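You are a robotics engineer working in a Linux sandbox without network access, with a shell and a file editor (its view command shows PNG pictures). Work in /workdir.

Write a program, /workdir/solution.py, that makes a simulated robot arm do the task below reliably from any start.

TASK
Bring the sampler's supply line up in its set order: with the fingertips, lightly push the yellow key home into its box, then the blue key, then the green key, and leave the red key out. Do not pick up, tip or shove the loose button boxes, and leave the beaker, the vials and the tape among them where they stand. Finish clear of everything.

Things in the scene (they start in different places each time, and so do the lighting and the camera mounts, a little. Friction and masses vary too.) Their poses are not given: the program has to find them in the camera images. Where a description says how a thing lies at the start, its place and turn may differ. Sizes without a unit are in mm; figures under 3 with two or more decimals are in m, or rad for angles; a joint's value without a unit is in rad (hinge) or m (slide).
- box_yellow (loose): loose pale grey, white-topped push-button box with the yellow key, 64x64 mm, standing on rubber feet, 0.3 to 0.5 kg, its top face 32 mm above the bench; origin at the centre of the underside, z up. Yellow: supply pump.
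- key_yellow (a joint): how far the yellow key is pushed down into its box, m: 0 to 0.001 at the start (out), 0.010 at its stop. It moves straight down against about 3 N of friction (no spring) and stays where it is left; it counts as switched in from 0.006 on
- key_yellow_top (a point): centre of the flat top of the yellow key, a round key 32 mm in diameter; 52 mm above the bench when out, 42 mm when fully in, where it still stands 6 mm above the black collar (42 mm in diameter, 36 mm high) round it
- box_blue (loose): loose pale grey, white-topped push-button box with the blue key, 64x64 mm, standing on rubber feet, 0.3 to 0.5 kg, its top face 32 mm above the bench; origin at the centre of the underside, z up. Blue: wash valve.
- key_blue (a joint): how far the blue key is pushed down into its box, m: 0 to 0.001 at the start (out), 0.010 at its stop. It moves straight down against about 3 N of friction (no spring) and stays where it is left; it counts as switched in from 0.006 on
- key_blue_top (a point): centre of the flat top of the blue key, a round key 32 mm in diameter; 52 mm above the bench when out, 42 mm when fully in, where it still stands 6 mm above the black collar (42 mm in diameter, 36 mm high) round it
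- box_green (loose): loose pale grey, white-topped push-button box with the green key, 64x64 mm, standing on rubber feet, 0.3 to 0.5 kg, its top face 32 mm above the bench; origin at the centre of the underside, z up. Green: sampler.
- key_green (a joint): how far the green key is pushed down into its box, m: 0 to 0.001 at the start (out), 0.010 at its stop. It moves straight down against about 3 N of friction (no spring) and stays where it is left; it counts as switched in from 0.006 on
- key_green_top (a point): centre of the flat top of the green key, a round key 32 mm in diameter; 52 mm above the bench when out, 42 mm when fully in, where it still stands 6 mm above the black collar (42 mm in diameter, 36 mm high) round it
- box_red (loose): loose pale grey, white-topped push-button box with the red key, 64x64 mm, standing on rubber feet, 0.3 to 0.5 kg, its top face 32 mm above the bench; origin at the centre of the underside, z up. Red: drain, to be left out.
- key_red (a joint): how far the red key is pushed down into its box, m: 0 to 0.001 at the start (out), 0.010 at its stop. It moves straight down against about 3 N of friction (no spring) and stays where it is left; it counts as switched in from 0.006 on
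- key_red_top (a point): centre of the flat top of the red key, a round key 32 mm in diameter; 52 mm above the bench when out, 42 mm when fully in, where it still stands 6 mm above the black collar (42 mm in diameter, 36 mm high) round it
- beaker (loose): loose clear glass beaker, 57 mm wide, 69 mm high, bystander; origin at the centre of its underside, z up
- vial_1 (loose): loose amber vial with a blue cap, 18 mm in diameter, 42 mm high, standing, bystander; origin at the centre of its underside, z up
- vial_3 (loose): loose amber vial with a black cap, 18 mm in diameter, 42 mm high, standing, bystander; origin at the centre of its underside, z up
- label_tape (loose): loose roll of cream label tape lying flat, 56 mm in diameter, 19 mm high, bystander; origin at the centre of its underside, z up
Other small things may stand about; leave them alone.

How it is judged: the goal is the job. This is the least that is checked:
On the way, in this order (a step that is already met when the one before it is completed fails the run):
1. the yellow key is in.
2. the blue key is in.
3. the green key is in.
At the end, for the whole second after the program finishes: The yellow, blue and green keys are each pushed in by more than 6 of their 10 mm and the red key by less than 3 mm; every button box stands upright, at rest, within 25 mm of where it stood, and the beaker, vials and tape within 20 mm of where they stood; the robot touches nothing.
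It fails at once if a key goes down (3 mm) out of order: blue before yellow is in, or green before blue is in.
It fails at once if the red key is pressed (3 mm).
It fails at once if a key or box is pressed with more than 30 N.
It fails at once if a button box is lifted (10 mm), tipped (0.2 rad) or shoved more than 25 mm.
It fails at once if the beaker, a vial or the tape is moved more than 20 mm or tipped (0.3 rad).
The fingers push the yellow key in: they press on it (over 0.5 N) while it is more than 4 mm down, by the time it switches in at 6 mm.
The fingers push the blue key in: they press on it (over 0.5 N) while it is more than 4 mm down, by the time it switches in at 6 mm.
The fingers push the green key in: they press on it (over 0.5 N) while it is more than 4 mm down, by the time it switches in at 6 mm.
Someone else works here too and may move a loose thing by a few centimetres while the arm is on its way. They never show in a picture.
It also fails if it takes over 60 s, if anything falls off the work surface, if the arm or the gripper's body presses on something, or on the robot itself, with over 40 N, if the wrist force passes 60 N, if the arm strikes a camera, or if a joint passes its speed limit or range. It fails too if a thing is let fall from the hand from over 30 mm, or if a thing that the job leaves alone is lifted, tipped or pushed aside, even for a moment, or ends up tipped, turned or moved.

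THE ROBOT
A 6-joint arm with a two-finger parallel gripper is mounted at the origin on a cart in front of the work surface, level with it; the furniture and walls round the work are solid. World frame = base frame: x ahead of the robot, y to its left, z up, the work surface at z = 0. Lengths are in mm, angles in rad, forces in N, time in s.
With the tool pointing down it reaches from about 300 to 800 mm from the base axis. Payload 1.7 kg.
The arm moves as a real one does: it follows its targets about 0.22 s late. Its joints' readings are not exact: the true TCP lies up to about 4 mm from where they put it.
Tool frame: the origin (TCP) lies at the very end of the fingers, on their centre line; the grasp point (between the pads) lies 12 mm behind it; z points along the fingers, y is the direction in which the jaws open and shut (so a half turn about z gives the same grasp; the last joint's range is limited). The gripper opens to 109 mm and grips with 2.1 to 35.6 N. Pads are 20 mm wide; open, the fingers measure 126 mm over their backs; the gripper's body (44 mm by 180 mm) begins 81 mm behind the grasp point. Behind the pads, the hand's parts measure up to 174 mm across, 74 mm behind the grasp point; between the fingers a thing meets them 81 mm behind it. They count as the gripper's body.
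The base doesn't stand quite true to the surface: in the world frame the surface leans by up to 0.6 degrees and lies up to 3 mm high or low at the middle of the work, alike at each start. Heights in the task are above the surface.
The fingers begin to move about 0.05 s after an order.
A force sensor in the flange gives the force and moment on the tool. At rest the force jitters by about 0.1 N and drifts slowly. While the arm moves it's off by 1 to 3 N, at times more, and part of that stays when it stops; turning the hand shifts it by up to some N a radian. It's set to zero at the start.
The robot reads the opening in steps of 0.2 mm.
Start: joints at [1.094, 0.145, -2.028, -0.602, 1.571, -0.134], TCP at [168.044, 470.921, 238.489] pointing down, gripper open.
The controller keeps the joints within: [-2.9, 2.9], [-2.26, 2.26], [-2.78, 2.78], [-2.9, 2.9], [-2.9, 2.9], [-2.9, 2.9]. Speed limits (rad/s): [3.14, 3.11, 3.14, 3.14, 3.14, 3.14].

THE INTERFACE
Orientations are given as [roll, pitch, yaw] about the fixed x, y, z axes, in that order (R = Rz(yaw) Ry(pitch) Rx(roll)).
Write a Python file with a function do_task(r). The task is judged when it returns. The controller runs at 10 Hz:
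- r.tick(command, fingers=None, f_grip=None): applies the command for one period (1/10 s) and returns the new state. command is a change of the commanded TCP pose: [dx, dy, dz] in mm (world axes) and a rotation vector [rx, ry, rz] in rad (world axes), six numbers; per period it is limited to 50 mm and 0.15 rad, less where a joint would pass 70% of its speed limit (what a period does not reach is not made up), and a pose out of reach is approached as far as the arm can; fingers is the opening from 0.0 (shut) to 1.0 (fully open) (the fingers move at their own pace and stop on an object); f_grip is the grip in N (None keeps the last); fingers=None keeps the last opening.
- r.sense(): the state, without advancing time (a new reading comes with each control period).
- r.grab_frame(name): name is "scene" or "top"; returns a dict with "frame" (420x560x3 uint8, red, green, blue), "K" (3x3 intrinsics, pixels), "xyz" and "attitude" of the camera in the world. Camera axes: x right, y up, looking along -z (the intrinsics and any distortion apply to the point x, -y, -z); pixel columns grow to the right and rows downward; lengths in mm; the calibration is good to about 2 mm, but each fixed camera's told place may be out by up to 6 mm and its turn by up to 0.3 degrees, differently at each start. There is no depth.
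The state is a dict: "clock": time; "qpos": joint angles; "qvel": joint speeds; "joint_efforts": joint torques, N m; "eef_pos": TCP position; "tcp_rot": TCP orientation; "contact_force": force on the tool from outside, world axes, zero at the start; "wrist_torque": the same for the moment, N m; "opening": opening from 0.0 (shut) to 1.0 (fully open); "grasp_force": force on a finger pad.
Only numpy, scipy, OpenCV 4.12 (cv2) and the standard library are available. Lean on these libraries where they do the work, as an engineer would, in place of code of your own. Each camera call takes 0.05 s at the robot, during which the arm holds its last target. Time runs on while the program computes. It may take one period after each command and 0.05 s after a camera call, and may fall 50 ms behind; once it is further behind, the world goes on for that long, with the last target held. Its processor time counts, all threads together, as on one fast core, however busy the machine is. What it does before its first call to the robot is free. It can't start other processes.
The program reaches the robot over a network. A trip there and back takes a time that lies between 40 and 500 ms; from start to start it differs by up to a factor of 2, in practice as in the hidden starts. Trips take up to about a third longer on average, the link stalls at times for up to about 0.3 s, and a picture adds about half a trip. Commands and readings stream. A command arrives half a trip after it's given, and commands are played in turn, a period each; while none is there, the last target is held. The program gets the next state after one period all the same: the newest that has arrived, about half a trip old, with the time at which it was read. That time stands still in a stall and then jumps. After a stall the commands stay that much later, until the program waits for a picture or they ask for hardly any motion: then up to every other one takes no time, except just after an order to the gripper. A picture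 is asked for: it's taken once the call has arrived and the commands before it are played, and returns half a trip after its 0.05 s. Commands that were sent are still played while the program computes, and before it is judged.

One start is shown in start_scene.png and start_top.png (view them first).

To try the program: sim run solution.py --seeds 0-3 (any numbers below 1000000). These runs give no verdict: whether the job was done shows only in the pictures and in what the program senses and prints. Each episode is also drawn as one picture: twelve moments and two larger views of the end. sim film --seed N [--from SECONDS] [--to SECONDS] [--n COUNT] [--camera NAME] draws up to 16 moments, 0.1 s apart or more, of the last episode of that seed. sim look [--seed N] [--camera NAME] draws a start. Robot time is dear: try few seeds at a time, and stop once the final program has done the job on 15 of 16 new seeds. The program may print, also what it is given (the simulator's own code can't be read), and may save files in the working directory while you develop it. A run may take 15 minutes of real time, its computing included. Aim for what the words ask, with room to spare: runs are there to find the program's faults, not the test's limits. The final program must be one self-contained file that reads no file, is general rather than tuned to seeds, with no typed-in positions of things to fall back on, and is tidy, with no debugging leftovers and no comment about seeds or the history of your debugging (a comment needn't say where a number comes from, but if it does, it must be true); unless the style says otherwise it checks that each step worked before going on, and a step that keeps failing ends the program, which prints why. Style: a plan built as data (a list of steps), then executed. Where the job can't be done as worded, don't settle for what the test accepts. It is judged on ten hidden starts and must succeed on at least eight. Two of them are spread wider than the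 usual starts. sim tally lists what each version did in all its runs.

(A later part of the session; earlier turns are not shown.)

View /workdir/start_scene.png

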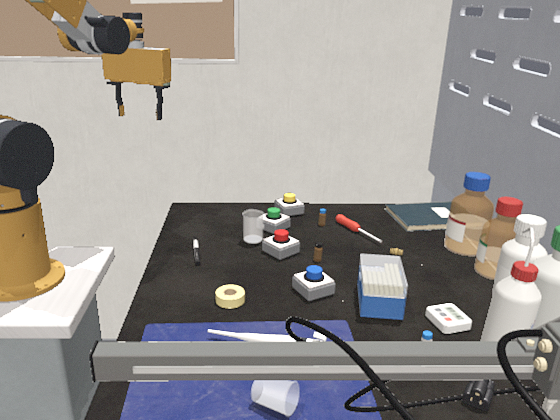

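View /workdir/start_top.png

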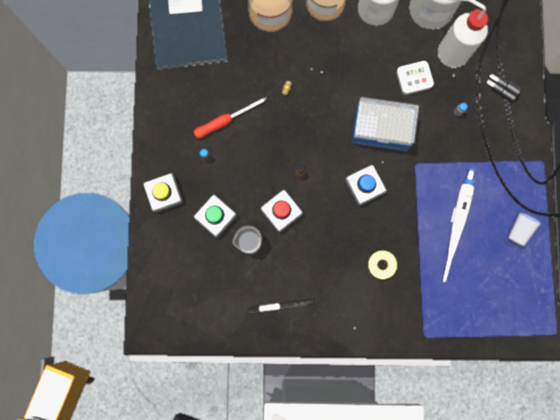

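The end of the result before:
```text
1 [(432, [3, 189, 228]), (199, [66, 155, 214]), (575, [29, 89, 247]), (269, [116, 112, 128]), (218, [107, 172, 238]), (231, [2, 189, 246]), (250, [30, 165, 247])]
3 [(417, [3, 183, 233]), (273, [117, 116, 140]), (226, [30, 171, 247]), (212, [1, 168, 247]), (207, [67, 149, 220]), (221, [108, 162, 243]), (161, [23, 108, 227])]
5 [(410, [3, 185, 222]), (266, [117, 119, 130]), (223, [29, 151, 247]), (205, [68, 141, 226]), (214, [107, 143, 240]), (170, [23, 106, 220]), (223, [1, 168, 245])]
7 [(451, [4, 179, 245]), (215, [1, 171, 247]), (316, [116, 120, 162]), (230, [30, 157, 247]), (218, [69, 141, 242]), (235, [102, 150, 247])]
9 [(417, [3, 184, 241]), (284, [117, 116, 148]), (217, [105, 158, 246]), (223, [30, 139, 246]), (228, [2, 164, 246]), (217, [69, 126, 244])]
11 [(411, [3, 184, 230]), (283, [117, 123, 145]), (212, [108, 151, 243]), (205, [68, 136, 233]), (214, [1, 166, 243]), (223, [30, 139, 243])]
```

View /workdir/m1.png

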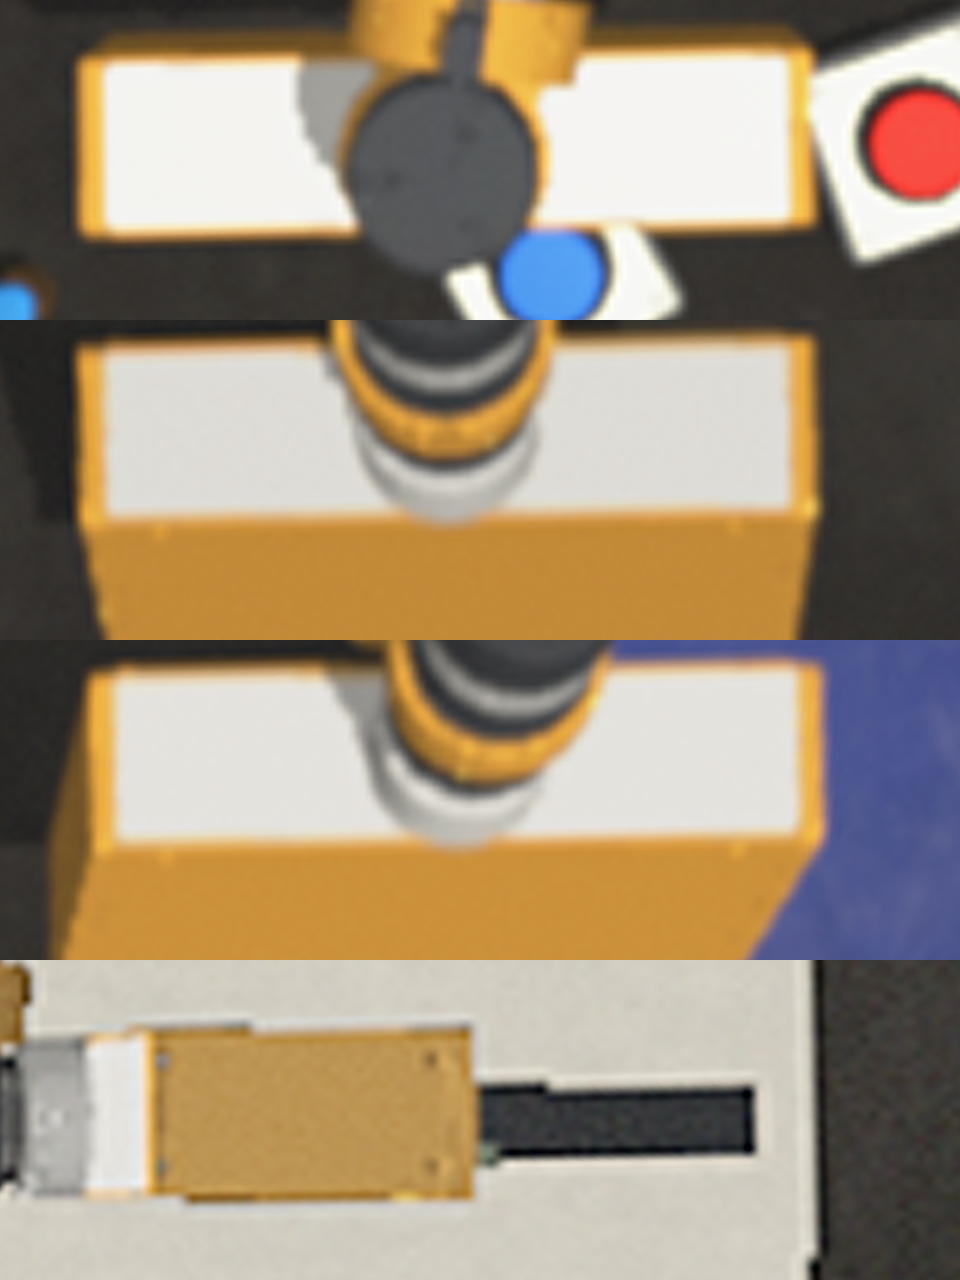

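```bash
cd /workdir; cat > solution.py <<'E'
"""Push the yellow, blue and green keys home, in that order, and leave the red key out.

For each key the shut hand stops just short of it, where the top camera sees both the
key and the white plate on top of the hand. The plate shows how far the camera's and
the arm's coordinates differ there. The fingertips then come straight down on the key
and push until its stop is felt.

Lengths are in mm, angles in rad, forces in N, time in s.
"""
import cv2
import numpy as np
from scipy.spatial.transform import Rotation

PLAN = [
    ("survey", "yellow", "blue", "green"),
    ("shut_fingers",),
    ("push_key", "yellow"),
    ("push_key", "blue"),
    ("push_key", "green"),
    ("withdraw",),
]
ATTEMPTS = 3
PERIOD = 0.1

# Keys
KEY_HUES = {"yellow": 29, "blue": 106, "green": 67}  # OpenCV hue, 0 to 180
KEY_RADIUS = 16.0
KEY_OUT_Z = 52.0
KEY_IN_Z = 42.0
BOX_TOP_Z = 32.0
BOX_RING_RADIUS = 26.5  # a circle on the white box top, outside the collar

# Hand
PLATE_BEHIND_TCP = 182.0
PLATE_HALF_WIDTH = 20.5
PLATE_HALF_LENGTH = 85.0
WRIST_BEHIND_TCP = 300.0
MIN_REACH = 305.0

# Motion
TRAVEL_Z = 105.0
HOVER_Z = 64.0
CLEAR_Z = 180.0
STANDOFF = 80.0
SPEED = 260.0
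TURN_RATE = 0.8

# Pushing
TOUCH_FORCE = 1.5
STOP_FORCE = 7.0
PUSH_STEP = 0.8
CREEP_STEP = 0.25
FLOOR_Z = KEY_IN_Z - 8.0


class StepFailed(Exception):
    """A step did not do what it was meant to."""


# ---------------------------------------------------------------- vision

class View:
    """One picture, with the geometry of the camera that took it."""

    def __init__(self, shot):
        self.rgb = np.ascontiguousarray(shot["frame"])
        self.K = np.asarray(shot["K"], float)
        self.origin = np.asarray(shot["xyz"], float)
        self.axes = Rotation.from_euler("xyz", shot["attitude"]).as_matrix() * [1, -1, -1]

    def sample(self, points):
        """Colours seen at a grid (rows x columns x 3) of world points."""
        pixels = (points - self.origin) @ self.axes @ self.K.T
        pixels = (pixels[..., :2] / pixels[..., 2:]).astype(np.float32)
        return cv2.remap(self.rgb, pixels, None, cv2.INTER_LINEAR).astype(np.float32)

    def point_at_height(self, pixel, z):
        ray = self.axes @ np.linalg.solve(self.K, [pixel[0], pixel[1], 1.0])
        return self.origin + ray * (z - self.origin[2]) / ray[2]


def on_white_box(view, xy):
    """Whether most of a circle round xy is pale, as the top of a button box is."""
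    turn = np.linspace(0, 2 * np.pi, 36, endpoint=False)
    ring = np.stack([xy[0] + BOX_RING_RADIUS * np.cos(turn),
                     xy[1] + BOX_RING_RADIUS * np.sin(turn),
                     np.full_like(turn, BOX_TOP_Z)], axis=-1)
    colours = view.sample(ring[None])[0]
    low, high = colours.min(axis=1), colours.max(axis=1)
    return np.mean((low > 85) & (low > 0.7 * high)) > 0.6


def find_key(view, colour):
    """The xy of the whole, key-sized disc of this colour on a white box, or None."""
    hsv = cv2.cvtColor(view.rgb, cv2.COLOR_RGB2HSV)
    hue = KEY_HUES[colour]
    spread = 7 if colour == "yellow" else 14  # the robot's orange lies close to yellow
    mask = cv2.inRange(hsv, (hue - spread, 70, 95), (hue + spread, 255, 255))
    mask = cv2.morphologyEx(mask, cv2.MORPH_OPEN, np.ones((3, 3), np.uint8))
    count, labels, stats, centres = cv2.connectedComponentsWithStats(mask)
    radius = KEY_RADIUS * view.K[0, 0] / (view.origin[2] - KEY_OUT_Z)
    found = []
    for i in range(1, count):
        size = stats[i, cv2.CC_STAT_AREA] / (np.pi * radius ** 2)
        if not 0.7 < size < 1.6:
            continue
        shape = cv2.moments((labels == i).astype(np.uint8), True)
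        minor, major = np.linalg.eigvalsh([[shape["mu20"], shape["mu11"]],
                                           [shape["mu11"], shape["mu02"]]])
        # The blob takes in the key's side too, so its centre lies below the top.
        xy = view.point_at_height(centres[i], KEY_OUT_Z - 5.0)[:2]
        if minor > 0.6 * major and on_white_box(view, xy):
            found.append((minor / major, xy))
    return max(found, key=lambda item: item[0])[1] if found else None


def find_hand_offset(view, state):
    """Where the camera sees the hand, less where the arm says it is (xy), or None."""
    step, search = 0.5, 24.0

    def grid(margin):
        half_x, half_y = PLATE_HALF_WIDTH + margin, PLATE_HALF_LENGTH + margin
        return np.meshgrid(np.arange(-half_x, half_x + step / 2, step),
                           np.arange(-half_y, half_y + step / 2, step), indexing="ij")

    # Template: a white band inside the plate's edge, an orange one outside it.
    # The middle is left out, as the wrist hides it.
    band = 3.0
    x, y = grid(band)
    outside = np.maximum(abs(x) - PLATE_HALF_WIDTH, abs(y) - PLATE_HALF_LENGTH)
    ends = abs(y) > 45.0
    inner, outer = ends & (outside < 0) & (outside > -2 * band), ends & (outside > 0)
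    template = (inner / inner.sum() - outer / outer.sum()).astype(np.float32)

    tool = Rotation.from_euler("xyz", state["tcp_rot"]).as_matrix()
    x, y = grid(band + search)
    plane = np.stack([x, y, np.full_like(x, -PLATE_BEHIND_TCP)], axis=-1)
    colours = view.sample(plane @ tool.T + state["eef_pos"])
    white_not_orange = 2 * colours[..., 2] - colours[..., 0]
    _, contrast, _, (col, row) = cv2.minMaxLoc(
        cv2.matchTemplate(white_not_orange, template, cv2.TM_CCORR))
    shift = np.array([row, col]) * step - search
    if contrast < 90 or abs(shift).max() >= search:
        return None
    return tool[:2, :2] @ shift


# ---------------------------------------------------------------- motion

class Arm:
    """Moves the hand, pointing down, and keeps track of the pose it was told."""

    def __init__(self, r):
        self.r = r
        self.state = r.sense()
        self.target = self.position
        self.turn = Rotation.from_euler("xyz", self.state["tcp_rot"])

    @property
    def position(self):
        return np.array(self.state["eef_pos"], float)

    def tick(self, shift=(0, 0, 0), turn=(0, 0, 0)):
        self.state = self.r.tick([*shift, *turn], fingers=0.0)
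        self.target = self.target + shift

    def glide(self, xy, z):
        """Move in a straight line, with the hand's body across the line to the base."""
        goal = Rotation.from_euler("xyz", [np.pi, 0, np.arctan2(xy[1], xy[0])])
        shift = np.array([xy[0], xy[1], z]) - self.target
        turn = (goal * self.turn.inv()).as_rotvec()
        seconds = 0.35 + max(np.linalg.norm(shift) / SPEED, np.linalg.norm(turn) / TURN_RATE)
        phase = np.linspace(0, np.pi, int(np.ceil(seconds / PERIOD)) + 1)
        for share in -np.diff(np.cos(phase)) / 2:
            self.tick(shift * share, turn * share)
        self.turn = goal

    def settle(self):
        """Wait until fresh readings show the hand at rest on its target."""
        for _ in range(25):
            before, clock = self.position, self.state["clock"]
            self.tick()
            elapsed = self.state["clock"] - clock
            if (elapsed > 0 and np.linalg.norm(self.position - before) < 4.0 * elapsed
                    and np.linalg.norm(self.position - self.target) < 4.0):
                return
        self.target = self.position
        raise StepFailed("the arm did not reach its target")

    def rise(self, z):
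        self.glide(self.target[:2], z)

    def mean_lift(self, readings):
        """The upward force on the tool, averaged over a few periods at rest."""
        forces = []
        for _ in range(readings):
            self.tick()
            forces.append(self.state["contact_force"][2])
        return np.mean(forces)


# ---------------------------------------------------------------- steps

class Job:
    def __init__(self, r):
        self.r = r
        self.arm = Arm(r)
        self.keys = {}  # colour: last xy seen, in the camera's coordinates
        self.camera = None
        self.hand_offset = np.zeros(2)

    def look(self):
        view = View(self.r.grab_frame("top"))
        self.arm.state = self.r.sense()
        self.camera = view.origin
        seen = {colour: find_key(view, colour) for colour in KEY_HUES}
        seen = {colour: xy for colour, xy in seen.items() if xy is not None}
        self.keys.update(seen)
        return view, seen

    def survey(self, *colours):
        self.look()
        missing = [colour for colour in colours if colour not in self.keys]
        if missing:
            raise StepFailed(f"cannot see these keys: {', '.join(missing)}")

    def shut_fingers(self):
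        for _ in range(20):
            self.arm.tick()
            if self.arm.state["opening"] < 0.03:
                return
        raise StepFailed("the fingers did not shut")

    def viewpoints(self, key):
        """Places for the hand near a key that leave it in the camera's sight."""
        share = (TRAVEL_Z + WRIST_BEHIND_TCP - KEY_OUT_Z) / (self.camera[2] - KEY_OUT_Z)
        sight_line = key + share * (self.camera[:2] - key)  # at the height of the wrist
        reach = np.linalg.norm(key)
        outward = key / reach
        sideways = np.array([-outward[1], outward[0]])
        short = min(reach, sight_line @ outward) - STANDOFF
        yield outward * max(short, MIN_REACH)
        yield outward * max(short - STANDOFF, MIN_REACH) + sideways * 2 * STANDOFF

    def sight_key(self, colour):
        """Look at a key from close by; return its xy in the arm's coordinates."""
        for xy in self.viewpoints(self.keys[colour]):
            self.arm.glide(xy, TRAVEL_Z)
            self.arm.settle()
            view, seen = self.look()
            offset = find_hand_offset(view, self.arm.state)
            if offset is not None:
                self.hand_offset = offset
            else:
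                print("hand not recognised; keeping the last camera offset")
            if colour in seen:
                return seen[colour] - self.hand_offset
        raise StepFailed(f"cannot see the {colour} key")

    def push_to_stop(self):
        """Push straight down until something firm is felt; return the travel under load."""
        arm = self.arm
        zero = arm.mean_lift(3)
        touch_z = None
        while arm.target[2] > FLOOR_Z:
            force, z = arm.state["contact_force"][2] - zero, arm.position[2]
            if force < TOUCH_FORCE:
                touch_z = None
            elif touch_z is None:
                touch_z = z
            if force > STOP_FORCE:
                return touch_z - z
            near_stop = touch_z is not None and touch_z - arm.target[2] > 8.0
            arm.tick((0, 0, -(CREEP_STEP if near_stop else PUSH_STEP)))
        raise StepFailed("no stop was felt")

    def push_key(self, colour):
        arm = self.arm
        xy = self.sight_key(colour)
        arm.glide(xy, TRAVEL_Z - 15.0)
        arm.glide(xy, HOVER_Z)
        arm.settle()
        try:
            travel = self.push_to_stop()
            stop_z = arm.position[2]
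        finally:
            arm.rise(TRAVEL_Z)
        print(f"{colour} key: gave {travel:.1f} mm, stopped at height {stop_z:.1f} mm")

    def withdraw(self):
        self.arm.rise(CLEAR_Z)
        self.arm.settle()


def do_task(r):
    job = Job(r)
    for name, *args in PLAN:
        label = " ".join([name, *args])
        for attempt in range(1, ATTEMPTS + 1):
            try:
                getattr(job, name)(*args)
                break
            except StepFailed as why:
                print(f"{label}: attempt {attempt} failed: {why}")
        else:
            print(f"Stopping: {label} keeps failing.")
            return
    print(f"Done at {job.arm.state['clock']:.1f} s.")
E
cat > wrap.txt <<'E'

_do=do_task
def do_task(r):
    import pickle,time
    L=[];F=[]
    class W:
        def tick(s,c,**k):
            st=r.tick(c,**k);L.append((list(c),st));return st
        def sense(s): return r.sense()
        def grab_frame(s,n):
            f=r.grab_frame(n);F.append((n,f,r.sense()));return f
    w=W()
    try:
        w.grab_frame('scene'); _do(w); w.grab_frame('scene'); w.grab_frame('top')
    finally:
        pickle.dump((L,F),open('d/run_%d.pkl'%(time.time()*1000),'wb'))
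E
cat solution.py wrap.txt > dev.py
python3 - <<'E'
import pickle,solution as S,time
for n,f,s in pickle.load(open('d/probe.pkl','rb')):
    if n=='top':
        t=time.time();v=S.View(f);print([S.find_key(v,c) for c in S.KEY_HUES],S.find_hand_offset(v,s),time.time()-t)
E
sim run dev.py --seeds 1
```

```text
[array([407.46597229, 216.30838927]), array([541.50014621, 130.74250233]), array([653.42422599, 110.06309178])] [-6.55942004  3.9337015 ] 0.04155564308166504
[array([407.54926371, 217.01651069]), array([542.51852312, 130.83806959]), array([653.35423636, 110.19241698])] [-5.99996828  8.00001074] 0.018652677536010742
[None, array([541.50014621, 130.74250233]), array([653.3642868 , 110.11409679])] [-4.82013978  8.00015703] 0.01711106300354004
[array([407.52649064, 216.37421276]), array([541.44492736, 130.69208219]), array([653.05036962, 110.19359586])] [-3.94383444  8.49995536] 0.017870426177978516
seed 1: ran (31.37 s)
  peaks (forces smoothed over 0.04 s; joint_speed as a share of its limit): {'wrist_N': 12.49, 'joint_speed': 0.28}
  printed:
    yellow key: gave 9.4 mm, stopped at height 40.5 mm
    blue key: gave 10.4 mm, stopped at height 40.7 mm
    green key: gave 9.7 mm, stopped at height 40.9 mm
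    Done at 29.6 s.
seed 1 drawn, picture: /workdir/pics/film_2_1.png
1 run
```

```bash
cd /workdir; cat > an2.py <<'E'
import pickle,glob,sys,numpy as np,solution as S
np.set_printoptions(precision=1,suppress=True)
for p in sorted(glob.glob('d/run_*'))[-int(sys.argv[1]):]:
    L,F=pickle.load(open(p,'rb'));print(p)
    for n,f,s in F:
        if n=='top':
            v=S.View(f);print(round(s['clock'],1),s['eef_pos'],[S.find_key(v,c) for c in S.KEY_HUES],S.find_hand_offset(v,s))
    if len(sys.argv)>2:
      for c,s in L:
        if s['eef_pos'][2]<67: print('%.2f dz %.2f'%(s['clock'],c[2]),s['eef_pos'],s['contact_force'])
E
python3 an2.py 1 v
```

View /workdir/pics/film_2_1.png

```text
d/run_1799217524439.pkl
0.3 [167.8 470.5 237.7] [array([407.4, 216.3]), array([541.5, 130.7]), array([653.4, 110.1])] [-6.6  3.9]
4.0 [321.  170.8 105.9] [array([407.5, 216.3]), array([541.5, 130.7]), array([653.4, 110.1])] [-5.5  7.2]
12.6 [421.2 102.2 105.8] [array([407.1, 218.9]), array([541.4, 130.6]), array([653.1, 110.2])] [-5.6  8.4]
21.3 [501.9  85.1 105.7] [array([407.3, 216.2]), None, array([653.1, 110.2])] [-5.5  8.7]
30.0 [658.7 101.9 180.7] [array([407.3, 216.1]), None, None] [-6.   9.2]
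5.57 dz 0.00 [413.6 209.5  66.5] [-2.   0.   0.6]
5.67 dz 0.00 [414.1 209.7  65.9] [-3.5 -0.6  0.4]
5.78 dz 0.00 [414.6 209.9  66.1] [-3.3 -0.4  0.7]
5.87 dz 0.00 [414.6 209.9  66. ] [-2.7 -0.7  0.5]
5.97 dz 0.00 [414.  209.7  65.5] [-3.9 -0.2  0.4]
6.08 dz 0.00 [413.7 209.6  65.2] [-3.  -0.4  0.7]
6.17 dz 0.00 [413.5 209.6  65. ] [-3.4 -0.3  0.3]
6.28 dz -0.80 [413.4 209.5  64.9] [-3.5 -0.2  0.5]
6.36 dz -0.80 [413.4 209.5  64.9] [-3.4 -0.   0.1]
6.47 dz -0.80 [413.4 209.5  64.7] [-2.8 -0.1  0.2]
6.58 dz -0.80 [413.3 209.5  64.2] [-2.9  0.3  0.4]
6.67 dz -0.80 [413.3 209.5  63.4] [-2.5 -0.2  0.4]
6.78 dz -0.80 [413.3 209.5  62.5] [-2.5 -0.2  0.6]
6.88 dz -0.80 [413.2 209.5  61.8] [-2.3  0.3  0.4]
6.97 dz -0.80 [413.3 209.5  61. ] [-2.2  0.1  0.7]
7.08 dz -0.80 [413.3 209.5  60.2] [-2.3 -0.6  0.7]
7.17 dz -0.80 [413.3 209.5  59.4] [-2.8 -0.4  0.3]
7.28 dz -0.80 [413.3 209.5  58.6] [-2.6 -0.9  0.3]
7.38 dz -0.80 [413.3 209.5  57.8] [-2.9 -0.8  0.9]
7.47 dz -0.80 [413.3 209.5  57.1] [-3.2 -0.7  0.7]
7.58 dz -0.80 [413.3 209.5  56.2] [-3.  -0.4  0.9]
7.66 dz -0.80 [413.3 209.5  55.6] [-2.9 -0.7  0.7]
7.76 dz -0.80 [413.3 209.5  54.8] [-2.1 -0.8  1.1]
7.88 dz -0.80 [413.3 209.5  53.8] [-2.1 -0.4  0.5]
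7.97 dz -0.80 [413.3 209.5  53. ] [-1.7 -0.9  0.8]
8.07 dz -0.80 [413.3 209.5  52.3] [-2.6 -0.1  0.9]
8.18 dz -0.80 [413.3 209.5  51.4] [-2.2 -0.1  1.2]
8.26 dz -0.80 [413.3 209.5  50.8] [-2.9 -0.4  0.6]
8.38 dz -0.80 [413.4 209.5  49.9] [-5.3 -1.4  4.1]
8.47 dz -0.80 [413.4 209.5  49.2] [-5.1 -1.1  3.5]
8.57 dz -0.80 [413.4 209.5  48.4] [-5.2 -1.4  3.4]
8.68 dz -0.80 [413.4 209.5  47.5] [-5.2 -1.2  3.6]
8.78 dz -0.80 [413.4 209.5  46.7] [-4.9 -0.6  3.2]
8.88 dz -0.80 [413.4 209.5  45.9] [-5.1 -0.9  4.1]
8.97 dz -0.80 [413.3 209.5  45.1] [-5.3 -0.5  3.2]
9.07 dz -0.25 [413.3 209.5  44.4] [-4.4 -0.7  3.4]
9.18 dz -0.25 [413.3 209.5  43.5] [-3.8 -1.3  3.8]
9.28 dz -0.25 [413.3 209.5  42.8] [-4.  -0.2  3.2]
9.38 dz -0.25 [413.3 209.5  42.4] [-4.  -0.9  3.7]
9.46 dz -0.25 [413.3 209.5  42.1] [-3.6 -0.5  3.1]
9.57 dz -0.25 [413.3 209.5  41.9] [-3.4 -0.5  3.7]
9.68 dz -0.25 [413.3 209.5  41.6] [-3.1  0.1  3.7]
9.77 dz -0.25 [413.3 209.5  41.3] [-3.3 -0.1  4.3]
9.88 dz -0.25 [413.3 209.5  41.1] [-3.7  0.   3.9]
9.97 dz -0.25 [413.3 209.5  40.8] [-4.8 -0.5  5. ]
10.07 dz -0.25 [413.4 209.5  40.7] [-5.5 -1.2  6.9]
10.18 dz -0.25 [413.4 209.5  40.5] [-6.6 -1.5  8.7]
10.28 dz 3.29 [413.4 209.5  40.3] [-7.7 -2.2  9.6]
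10.37 dz 9.21 [413.4 209.6  40.2] [-8.7 -2.4 11.2]
10.47 dz 13.31 [413.4 209.5  40.2] [-8.2 -2.2 10.1]
10.57 dz 14.78 [412.6 209.3  41.6] [-2.2 -0.5 -0.9]
10.67 dz 13.31 [411.9 209.   47.9] [-2.9 -0.1 -0.7]
10.77 dz 9.21 [411.7 208.9  59.5] [-3.2  0.  -0.7]
14.30 dz 0.00 [546.9 122.6  66.2] [-4.1 -0.4 -0.1]
14.40 dz 0.00 [547.3 122.7  65.6] [-4.4 -0.2  0.3]
14.50 dz 0.00 [547.7 122.7  65.7] [-4.5  0.2 -0.4]
14.60 dz 0.00 [547.8 122.8  65.7] [-4.   0.1 -0.1]
14.70 dz 0.00 [547.8 122.8  65.5] [-3.6  0.2  0.1]
14.79 dz 0.00 [547.8 122.8  65.4] [-3.8 -0.2  0.2]
14.90 dz -0.80 [547.8 122.7  65.3] [-4.   0.5  0. ]
14.99 dz -0.80 [547.8 122.7  65.2] [-3.9  0.4  0.2]
15.10 dz -0.80 [547.8 122.8  65.1] [-4.1 -0.7  0.6]
15.20 dz -0.80 [547.9 122.8  64.5] [-3.7 -0.4  0. ]
15.30 dz -0.80 [547.9 122.8  63.8] [-4.3  0.1 -0.4]
15.40 dz -0.80 [547.9 122.8  63.1] [-3.3 -0.   0.1]
15.49 dz -0.80 [547.8 122.8  62.2] [-3.4 -0.6  0.3]
15.53 dz -0.80 [547.6 122.7  61.8] [-3.6 -0.1 -0.1]
15.70 dz -0.80 [547.3 122.7  60.3] [-4.1 -0.7 -0.1]
15.80 dz -0.80 [547.3 122.6  59.6] [-3.9  0.  -0.2]
15.90 dz -0.80 [547.3 122.6  59. ] [-4.3  0.1 -0.3]
16.00 dz -0.80 [547.3 122.6  58.3] [-4.3 -0.6  0.3]
16.09 dz -0.80 [547.3 122.6  57.5] [-4.3 -0.9  0.6]
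16.20 dz -0.80 [547.2 122.6  56.6] [-4.4 -0.4  0.6]
16.30 dz -0.80 [547.2 122.7  55.8] [-3.9  0.3  0.4]
16.40 dz -0.80 [547.2 122.6  55. ] [-3.8 -0.7  0.4]
16.50 dz -0.80 [547.3 122.6  54.2] [-3.8 -0.3  0.3]
16.60 dz -0.80 [547.2 122.6  53.4] [-3.8  0.1  0.6]
16.70 dz -0.80 [547.2 122.6  52.6] [-4.4 -0.2  0.9]
16.80 dz -0.80 [547.2 122.6  51.8] [-4.  -0.5  0.6]
16.90 dz -0.80 [547.3 122.7  51.1] [-5.6 -0.2  3.7]
17.00 dz -0.80 [547.3 122.7  50.5] [-6.8 -0.4  3.9]
17.09 dz -0.80 [547.3 122.7  49.7] [-6.5 -0.6  3.4]
17.20 dz -0.80 [547.3 122.6  48.8] [-6.2  0.4  3.4]
17.30 dz -0.80 [547.3 122.7  47.9] [-6.4 -0.1  3.5]
17.40 dz -0.80 [547.3 122.6  47.1] [-5.8 -0.4  3.4]
17.50 dz -0.80 [547.3 122.7  46.3] [-5.5 -0.2  3.2]
17.60 dz -0.25 [547.3 122.7  45.5] [-5.5  0.   3.8]
17.70 dz -0.25 [547.3 122.6  44.7] [-5.7  0.5  2.9]
17.80 dz -0.25 [547.3 122.6  43.9] [-5.9  0.8  3.8]
17.90 dz -0.25 [547.3 122.7  43.4] [-5.   0.7  3.6]
18.00 dz -0.25 [547.3 122.7  43. ] [-5.5  0.6  3.9]
18.09 dz -0.25 [547.3 122.7  42.8] [-5.3  0.1  3.7]
18.20 dz -0.25 [547.3 122.7  42.5] [-5.1 -0.1  4. ]
18.30 dz -0.25 [547.3 122.6  42.3] [-4.9 -0.2  3.7]
18.40 dz -0.25 [547.3 122.7  42. ] [-4.8 -0.3  3.8]
18.50 dz -0.25 [547.3 122.6  41.7] [-5.5 -0.2  4. ]
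18.59 dz -0.25 [547.3 122.7  41.5] [-5.1  0.   3.5]
18.70 dz -0.25 [547.3 122.7  41.3] [-4.5  0.1  3.7]
18.80 dz -0.25 [547.3 122.6  41. ] [-5.4 -0.5  4.6]
18.88 dz -0.25 [547.3 122.7  40.9] [-6.4 -0.7  6.1]
19.00 dz -0.25 [547.4 122.7  40.7] [-7.8 -1.   7.7]
19.10 dz 3.29 [547.4 122.7  40.6] [-9. -1.  9.]
19.20 dz 9.21 [547.4 122.7  40.4] [-10.4  -1.4  10.7]
19.30 dz 13.30 [547.4 122.7  40.3] [-10.5  -1.4  10.9]
19.40 dz 14.76 [547.4 122.7  40.5] [-6.1 -1.3  3.1]
19.50 dz 13.30 [546.1 122.5  43.6] [-4.  -0.  -0.3]
19.59 dz 9.21 [545.8 122.4  52.9] [-4.1 -0.4 -0.9]
23.07 dz 0.00 [658.  101.7  65.8] [-4.1  1.1  0.7]
23.17 dz 0.00 [658.4 101.8  65.3] [-3.8 -0.1  0.6]
23.27 dz 0.00 [658.7 101.8  65.4] [-3.4  0.2  0.5]
23.36 dz 0.00 [658.8 101.9  65.3] [-3.7  0.3  0.6]
23.47 dz 0.00 [658.8 101.9  65.1] [-3.6  0.1  0.8]
23.57 dz 0.00 [658.8 101.9  65. ] [-3.9  0.4  0.4]
23.67 dz -0.80 [658.8 101.9  64.9] [-3.6  0.2  0.5]
23.77 dz -0.80 [658.8 101.9  64.9] [-3.4  0.2  0.5]
23.85 dz -0.80 [658.8 101.9  64.8] [-3.2 -0.2  0.7]
23.97 dz -0.80 [658.8 101.9  64.2] [-3.2  0.7  0.5]
24.07 dz -0.80 [658.9 101.9  63.4] [-3.9 -0.1 -0.1]
24.17 dz -0.80 [658.9 101.9  62.7] [-4.4  0.3  0.8]
24.26 dz -0.80 [658.9 101.9  62. ] [-4.2  0.1  1. ]
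24.36 dz -0.80 [659.  101.9  61.3] [-4.2 -0.   0.3]
24.47 dz -0.80 [659.1 101.9  60.5] [-4.3 -0.1  0.3]
24.57 dz -0.80 [659.1 102.   59.7] [-3.9  0.1  0.3]
24.67 dz -0.80 [659.1 102.   58.9] [-3.5  0.3  0.5]
24.77 dz -0.80 [659.2 102.   58.2] [-3.5  0.   0.5]
24.87 dz -0.80 [659.2 101.9  57.4] [-3.7 -0.4  0.8]
24.97 dz -0.80 [659.3 102.   56.6] [-3.6  0.1  0. ]
25.07 dz -0.80 [659.3 102.   55.9] [-3.4 -0.3  0.3]
25.17 dz -0.80 [659.3 102.   55.1] [-3.4  0.1  1.1]
25.27 dz -0.80 [659.4 102.   54.3] [-3.5  0.2  1. ]
25.36 dz -0.80 [659.4 102.   53.6] [-3.5  0.6  0.1]
25.47 dz -0.80 [659.4 102.   52.8] [-3.9  0.1  0.5]
25.57 dz -0.80 [659.4 102.   52. ] [-3.7  0.2  0.3]
25.67 dz -0.80 [659.4 102.   51.2] [-3.   0.1  0.4]
25.76 dz -0.80 [659.4 102.   50.6] [-4.4  0.1  3.4]
25.86 dz -0.80 [659.4 102.   49.9] [-4.4  0.6  3.2]
25.97 dz -0.80 [659.4 102.   49. ] [-3.1  0.4  3.6]
26.07 dz -0.80 [659.3 102.   48.1] [-2.7 -0.4  3.3]
26.17 dz -0.80 [659.3 102.   47.2] [-3.1  0.4  3.3]
26.27 dz -0.80 [659.3 102.   46.4] [-1.5  0.2  3.3]
26.37 dz -0.25 [659.3 102.   45.6] [-1.1  0.7  3.2]
26.47 dz -0.25 [659.3 102.   44.7] [-0.7  0.4  2.9]
26.57 dz -0.25 [659.1 102.   43.9] [-0.5  0.2  3. ]
26.67 dz -0.25 [658.9 102.   43.3] [-0.8 -0.2  3.9]
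26.75 dz -0.25 [658.8 101.9  42.9] [-1.1 -0.3  3.5]
26.80 dz -0.25 [658.8 101.9  42.8] [-1.2 -0.5  4. ]
26.97 dz -0.25 [658.8 101.9  42.4] [-1.1 -0.2  3.2]
27.07 dz -0.25 [658.8 101.9  42.2] [-0.6 -0.2  3.6]
27.16 dz -0.25 [658.8 101.9  42. ] [-0.4 -0.2  3.1]
27.27 dz -0.25 [658.8 101.9  41.7] [-0.6 -0.1  2.9]
27.37 dz -0.25 [658.8 101.9  41.3] [-1.2  0.   3.6]
27.47 dz -0.25 [658.8 101.9  41.2] [-2.8 -0.1  4.8]
27.57 dz -0.25 [658.8 101.9  41. ] [-4.2 -0.1  6. ]
27.67 dz -0.25 [658.8 102.   40.9] [-5.1 -0.2  7.7]
27.75 dz 3.27 [658.9 102.   40.8] [-6.   0.   8.7]
27.86 dz 9.17 [658.9 101.9  40.7] [-7.  -0.1 10. ]
27.97 dz 13.25 [658.9 102.   40.6] [-7.   0.1  9.6]
28.07 dz 14.71 [658.7 101.9  41. ] [-1.9 -0.1  1.6]
28.17 dz 13.25 [656.3 101.8  44.3] [-3.4  0.1 -1.6]
28.27 dz 9.17 [656.4 101.8  56.5] [-4.1 -0.8 -0.3]
```

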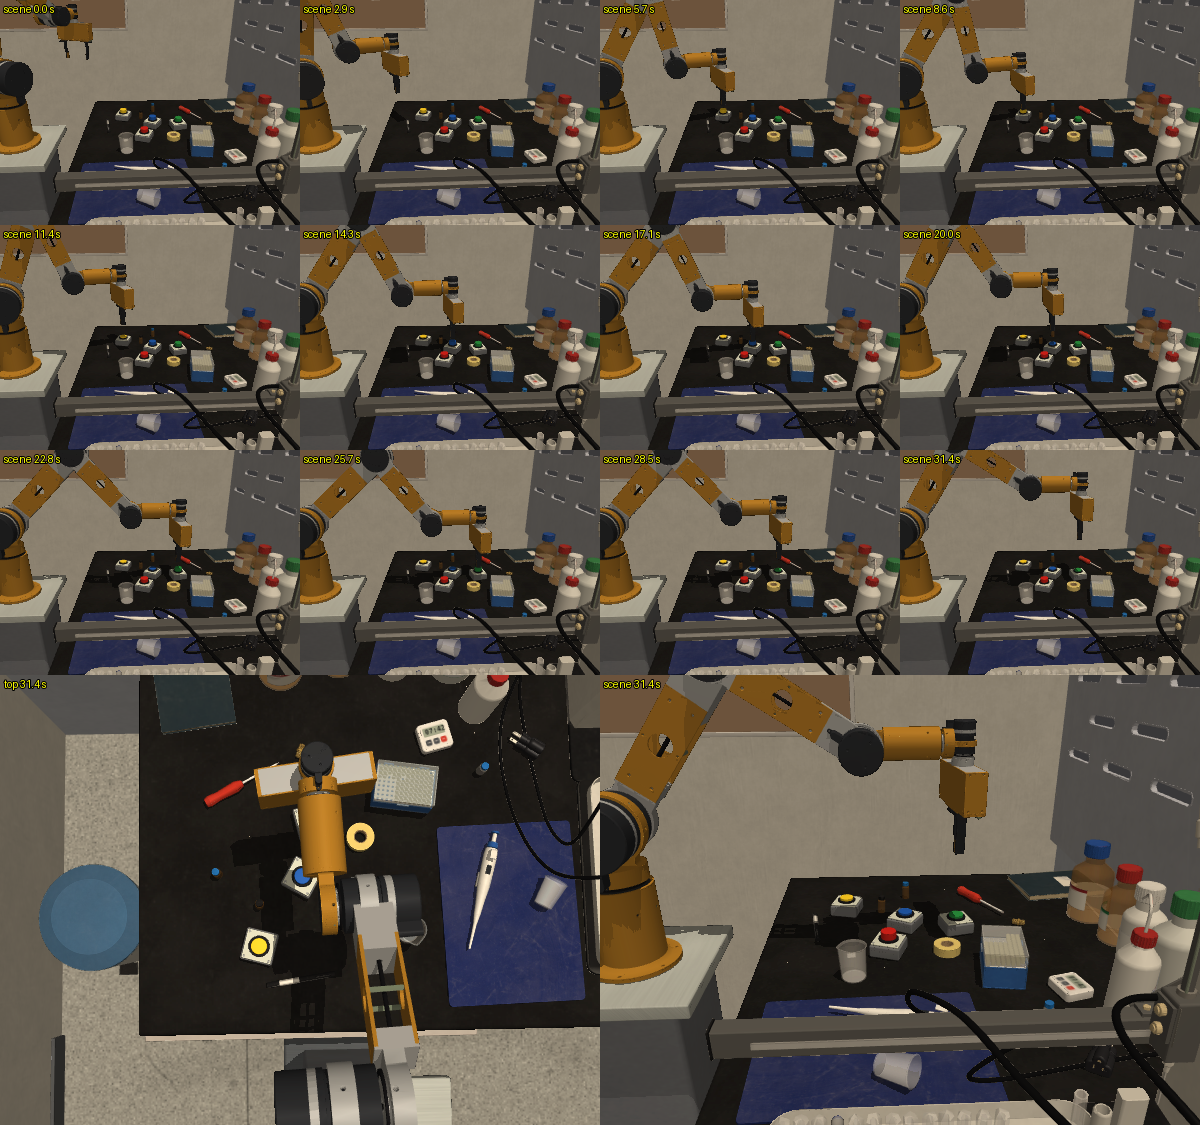

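```bash
cd /workdir; python3 - <<'E'
s=open('solution.py').read()
def rep(a,b,new):
    global s
    i=s.index(a);j=s.index(b,i);s=s[:i]+new+s[j:]
rep('class Arm:','    def settle','''def cylindrical(point):
    return np.array([np.hypot(point[0], point[1]), np.arctan2(point[1], point[0]), point[2]])


class Arm:
    """Moves the shut hand, pointing down, and keeps track of the pose it was told."""

    def __init__(self, r):
        self.r = r
        self.state = r.sense()
        self.adopt_reading()

    @property
    def position(self):
        return np.array(self.state["eef_pos"], float)

    def adopt_reading(self):
        self.target = self.position
        self.attitude = Rotation.from_euler("xyz", self.state["tcp_rot"])

    def tick(self, shift=(0, 0, 0), turn=(0, 0, 0)):
        """Run one period; return how much newer the reading is than the last one."""
        clock = self.state["clock"]
        self.state = self.r.tick([*shift, *turn], fingers=0.0)
        self.target = self.target + shift
        return self.state["clock"] - clock

    def glide(self, xy, z):
        """Move along an arc round the base, ending with the hand's body across the arm."""
        start, end = cylindrical(self.target), cylindrical([xy[0], xy[1], z])
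        attitude = Rotation.from_euler("xyz", [np.pi, 0, end[1]])
        turn = (attitude * self.attitude.inv()).as_rotvec()
        distance = np.linalg.norm([xy[0], xy[1], z] - self.target)
        seconds = 0.35 + max(distance / SPEED, np.linalg.norm(turn) / TURN_RATE)
        shares = (1 - np.cos(np.linspace(0, np.pi, int(np.ceil(seconds / PERIOD)) + 1))) / 2
        for done, share in zip(shares, shares[1:]):
            reach, bearing, height = start + share * (end - start)
            point = np.array([reach * np.cos(bearing), reach * np.sin(bearing), height])
            self.tick(point - self.target, turn * (share - done))
        self.attitude = attitude

''')
rep('    def settle','    def rise','''    def settle(self):
        """Wait until fresh readings show the hand at rest on its target."""
        for _ in range(25):
            before = self.position
            elapsed = self.tick()
            if (np.linalg.norm(self.position - before) < REST_SPEED * elapsed
                    and np.linalg.norm(self.position - self.target) < ON_TARGET):
                return
        self.adopt_reading()
        raise StepFailed("the arm did not reach its target")

''')
rep('    def push_to_stop','    def withdraw','''    def push_to_stop(self):
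        """Push straight down until something firm is felt; return the travel under load."""
        arm = self.arm
        zero = arm.mean_upward_force(3)
        touch_z, fresh = None, True
        deadline = arm.state["clock"] + PUSH_TIMEOUT
        while arm.target[2] > FLOOR_Z and arm.state["clock"] < deadline:
            force, z = arm.state["contact_force"][2] - zero, arm.position[2]
            if force < TOUCH_FORCE:
                touch_z = None
            elif touch_z is None:
                touch_z = z
            if force > STOP_FORCE:
                return touch_z - z
            top = KEY_OUT_Z if touch_z is None else touch_z
            step = PUSH_STEP if top - arm.target[2] < CREEP_FROM else CREEP_STEP
            # While the link stalls the force is unknown, so go no further.
            fresh = arm.tick((0, 0, -step if fresh else 0)) > 0
        raise StepFailed("no stop was felt")

    def push_key(self, colour):
        arm = self.arm
        xy = self.sight_key(colour)
        arm.glide(xy, APPROACH_Z)
        arm.glide(xy, HOVER_Z)
        try:
            arm.settle()
            travel = self.push_to_stop()
            stop_z = arm.position[2]
        finally:
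            arm.rise(TRAVEL_Z)
        print(f"{colour} key: gave {travel:.1f} mm, stopped at height {stop_z:.1f} mm")
        if travel > FULL_TRAVEL:
            return
        # A short stroke will do only if the key was partly in already: the stop was at
        # the height of a key that is home, and the key is still where the fingers pushed.
        if abs(stop_z - KEY_IN_Z) > HEIGHT_TOLERANCE:
            raise StepFailed("the stop was not at the height of a key that is home")
        if np.linalg.norm(self.sight_key(colour) - xy) > KEY_RADIUS / 2:
            raise StepFailed("the box was moved during the approach")

''')
s=s.replace('def mean_lift','def mean_upward_force')
rep('# Motion','class StepFailed','''# Motion
CLEAR_Z = 180.0
TRAVEL_Z = 105.0  # the beaker is 69 high
APPROACH_Z = 92.0
HOVER_Z = 62.0
STANDOFF = 80.0
SPEED = 260.0
TURN_RATE = 0.8
REST_SPEED = 4.0
ON_TARGET = 4.0

# Pushing
TOUCH_FORCE = 1.5
STOP_FORCE = 7.0  # well over the key's friction
PUSH_STEP = 0.7  # per period
CREEP_STEP = 0.2
CREEP_FROM = 7.5  # depth below the key's top
FULL_TRAVEL = 7.5
HEIGHT_TOLERANCE = 4.5
FLOOR_Z = KEY_IN_Z - 8.0
PUSH_TIMEOUT = 12.0


''')
open('solution.py','w').write(s)
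E
cat solution.py wrap.txt > dev.py; sim run dev.py --seeds 2-7; python3 an2.py 6
```

```text
seed 2: ran (36.28 s)
  peaks (forces smoothed over 0.04 s; joint_speed as a share of its limit): {'wrist_N': 13.29, 'joint_speed': 0.27}
  printed:
    yellow key: gave 10.0 mm, stopped at height 40.8 mm
    blue key: gave 10.0 mm, stopped at height 40.6 mm
    green key: gave 9.5 mm, stopped at height 40.1 mm
    Done at 34.2 s.
seed 3: ran (35.07 s)
  peaks (forces smoothed over 0.04 s; joint_speed as a share of its limit): {'wrist_N': 13.23, 'joint_speed': 0.31}
  printed:
    yellow key: gave 10.3 mm, stopped at height 40.8 mm
    blue key: gave 9.6 mm, stopped at height 40.7 mm
    green key: gave 9.6 mm, stopped at height 40.2 mm
    Done at 33.3 s.
seed 4: ran (34.74 s)
  peaks (forces smoothed over 0.04 s; joint_speed as a share of its limit): {'wrist_N': 13.54, 'joint_speed': 0.29}
  printed:
    yellow key: gave 9.2 mm, stopped at height 41.1 mm
    blue key: gave 9.6 mm, stopped at height 40.6 mm
    green key: gave 9.9 mm, stopped at height 40.4 mm
    Done at 32.8 s.
seed 5: ran (34.79 s)
  peaks (forces smoothed over 0.04 s; joint_speed as a share of its limit): {'wrist_N': 12.25, 'joint_speed': 0.25}
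  printed:
    yellow key: gave 10.2 mm, stopped at height 40.2 mm
    blue key: gave 9.1 mm, stopped at height 41.0 mm
    green key: gave 9.8 mm, stopped at height 40.7 mm
    Done at 33.1 s.
seed 6: ran (35.89 s)
  peaks (forces smoothed over 0.04 s; joint_speed as a share of its limit): {'wrist_N': 12.78, 'joint_speed': 0.24}
  printed:
    yellow key: gave 9.7 mm, stopped at height 40.5 mm
    blue key: gave 9.4 mm, stopped at height 40.9 mm
    green key: gave 10.0 mm, stopped at height 40.2 mm
    Done at 33.9 s.
seed 7: ran (36.65 s)
  peaks (forces smoothed over 0.04 s; joint_speed as a share of its limit): {'wrist_N': 14.35, 'joint_speed': 0.28}
  printed:
    yellow key: gave 10.4 mm, stopped at height 39.9 mm
    blue key: gave 10.2 mm, stopped at height 40.9 mm
    green key: gave 10.3 mm, stopped at height 40.8 mm
    Done at 34.6 s.
seed 2 drawn, picture: /workdir/pics/film_8_2.png
seed 3 drawn, picture: /workdir/pics/film_8_3.png
seed 4 drawn, picture: /workdir/pics/film_8_4.png
seed 5 drawn, picture: /workdir/pics/film_8_5.png
seed 6 drawn, picture: /workdir/pics/film_8_6.png
seed 7 drawn, picture: /workdir/pics/film_8_7.png
6 run
d/run_1799217621864.pkl
0.3 [167.8 470.5 237.7] [array([627.4, 122.2]), array([502.4, 142.3]), array([540.3, -66.5])] [-2.8 -4.8]
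4.5 [484.7  95.  105.9] [array([627.4, 122.2]), None, array([540.3, -66.5])] [-1.7 -1.9]
14.6 [393.2 111.9 105.8] [array([626. , 122.6]), array([502.4, 142.3]), array([540.3, -66.5])] [-1.4 -2.5]
24.4 [411.1 -50.1 105.8] [array([626.1, 122.5]), array([501.7, 142.5]), array([540.3, -66.5])] [-0.7 -1.9]
33.7 [541.2 -64.2 180.8] [array([626. , 122.6]), array([501.7, 142.5]), None] [-0.2 -1.5]
d/run_1799217624231.pkl
0.5 [167.8 470.5 237.7] [array([557.8, 257.1]), array([477.5, 162.8]), array([550.9,  46.9])] [-4.3 -0.1]
4.5 [432.3 199.6 105.9] [array([557.9, 257.1]), None, array([551. ,  46.9])] [-7.1  3.4]
14.3 [374.9 128.1 105.8] [array([557.2, 256.8]), array([477.5, 162.8]), array([551. ,  46.9])] [-6.5  3.6]
23.7 [426.   36.7 105.8] [array([557.2, 256.8]), array([477.1, 162.6]), array([551. ,  46.9])] [-6.9  4.4]
33.4 [558.1  42.9 180.8] [array([557.2, 256.8]), array([477. , 162.5]), None] [-7.4  4.5]
d/run_1799217624299.pkl
0.5 [167.8 470.5 237.7] [array([584.4, 117.7]), array([459.4, 162.8]), array([488. , -23.3])] [1.3 0.6]
4.8 [449.5  91.  105.8] [array([584.4, 117.6]), None, None] [2.4 3. ]
14.9 [357.9 127.  105.7] [array([583.3, 117.8]), array([459.3, 162.8]), array([488. , -23.1])] [2.8 2.6]
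24.7 [372.  -17.1 105.8] [array([583.2, 117.9]), array([459. , 162.6]), array([488. , -23.3])] [3.1 2.9]
34.9 [485.  -25.8 180.8] [array([583.2, 117.8]), array([459.1, 162.8]), None] [2.7 2.9]
d/run_1799217625068.pkl
0.5 [167.8 470.5 237.6] [array([476.5,  43.6]), array([513.8, 232.8]), array([406.5, 295.6])] [-1.1 -1.7]
4.5 [365.7  34.  106. ] [array([476.5,  43.6]), array([513.8, 232.8]), array([406.4, 295.7])] [-2.3  2.8]
14.3 [395.5 179.4 105.8] [array([475.8,  43.9]), array([513.8, 232.8]), array([407.1, 296.2])] [-2.4  1.7]
23.9 [312.7 227.7 105.8] [array([475.8,  43.9]), array([513.2, 232.3]), array([406.5, 295.6])] [-1.6  1.3]
33.5 [408.4 294.5 180.8] [array([475.8,  43.9]), array([513.2, 232.2]), None] [-2.7  1.2]
d/run_1799217662970.pkl
0.5 [167.8 470.5 237.6] [array([506. ,  69.4]), array([550.1, 171.1]), array([556.9, -52.5])] [-3.9 -3.4]
4.8 [389.8  53.9 105.9] [array([506. ,  69.5]), array([550.1, 171.1]), array([556.9, -52.5])] [-1.5 -0.2]
14.4 [423.4 132.  105.8] [array([505.4,  69.9]), array([550.1, 171.3]), array([556.9, -52.5])] [-1.6  0. ]
24.7 [420.5 -39.2 105.8] [array([505.4,  69.9]), array([549.6, 171. ]), array([556.9, -52.5])] [-0.5  0. ]
34.5 [557.6 -52.2 180.8] [array([505.4,  69.9]), array([549.7, 170.9]), None] [0.1 1. ]
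d/run_1799217665856.pkl
0.5 [167.8 470.5 237.7] [array([458.5, -47.7]), array([601.6, 152.5]), array([496.2, 220. ])] [-3.5 -2.5]
5.0 [350.7 -36.  105.9] [array([458.5, -47.6]), array([601.5, 152.5]), array([496.2, 220. ])] [0.2 1.5]
15.4 [466.  118.4 105.9] [array([458.3, -46.4]), array([601.5, 152.5]), None] [-1.5  1.7]
25.6 [388.4 172.5 105.8] [array([458.3, -46.4]), array([600.6, 152.6]), array([496.2, 220. ])] [-1.5  1. ]
35.3 [498.1 219.2 180.8] [array([458.3, -46.4]), None, None] [-2.4  1.7]
```

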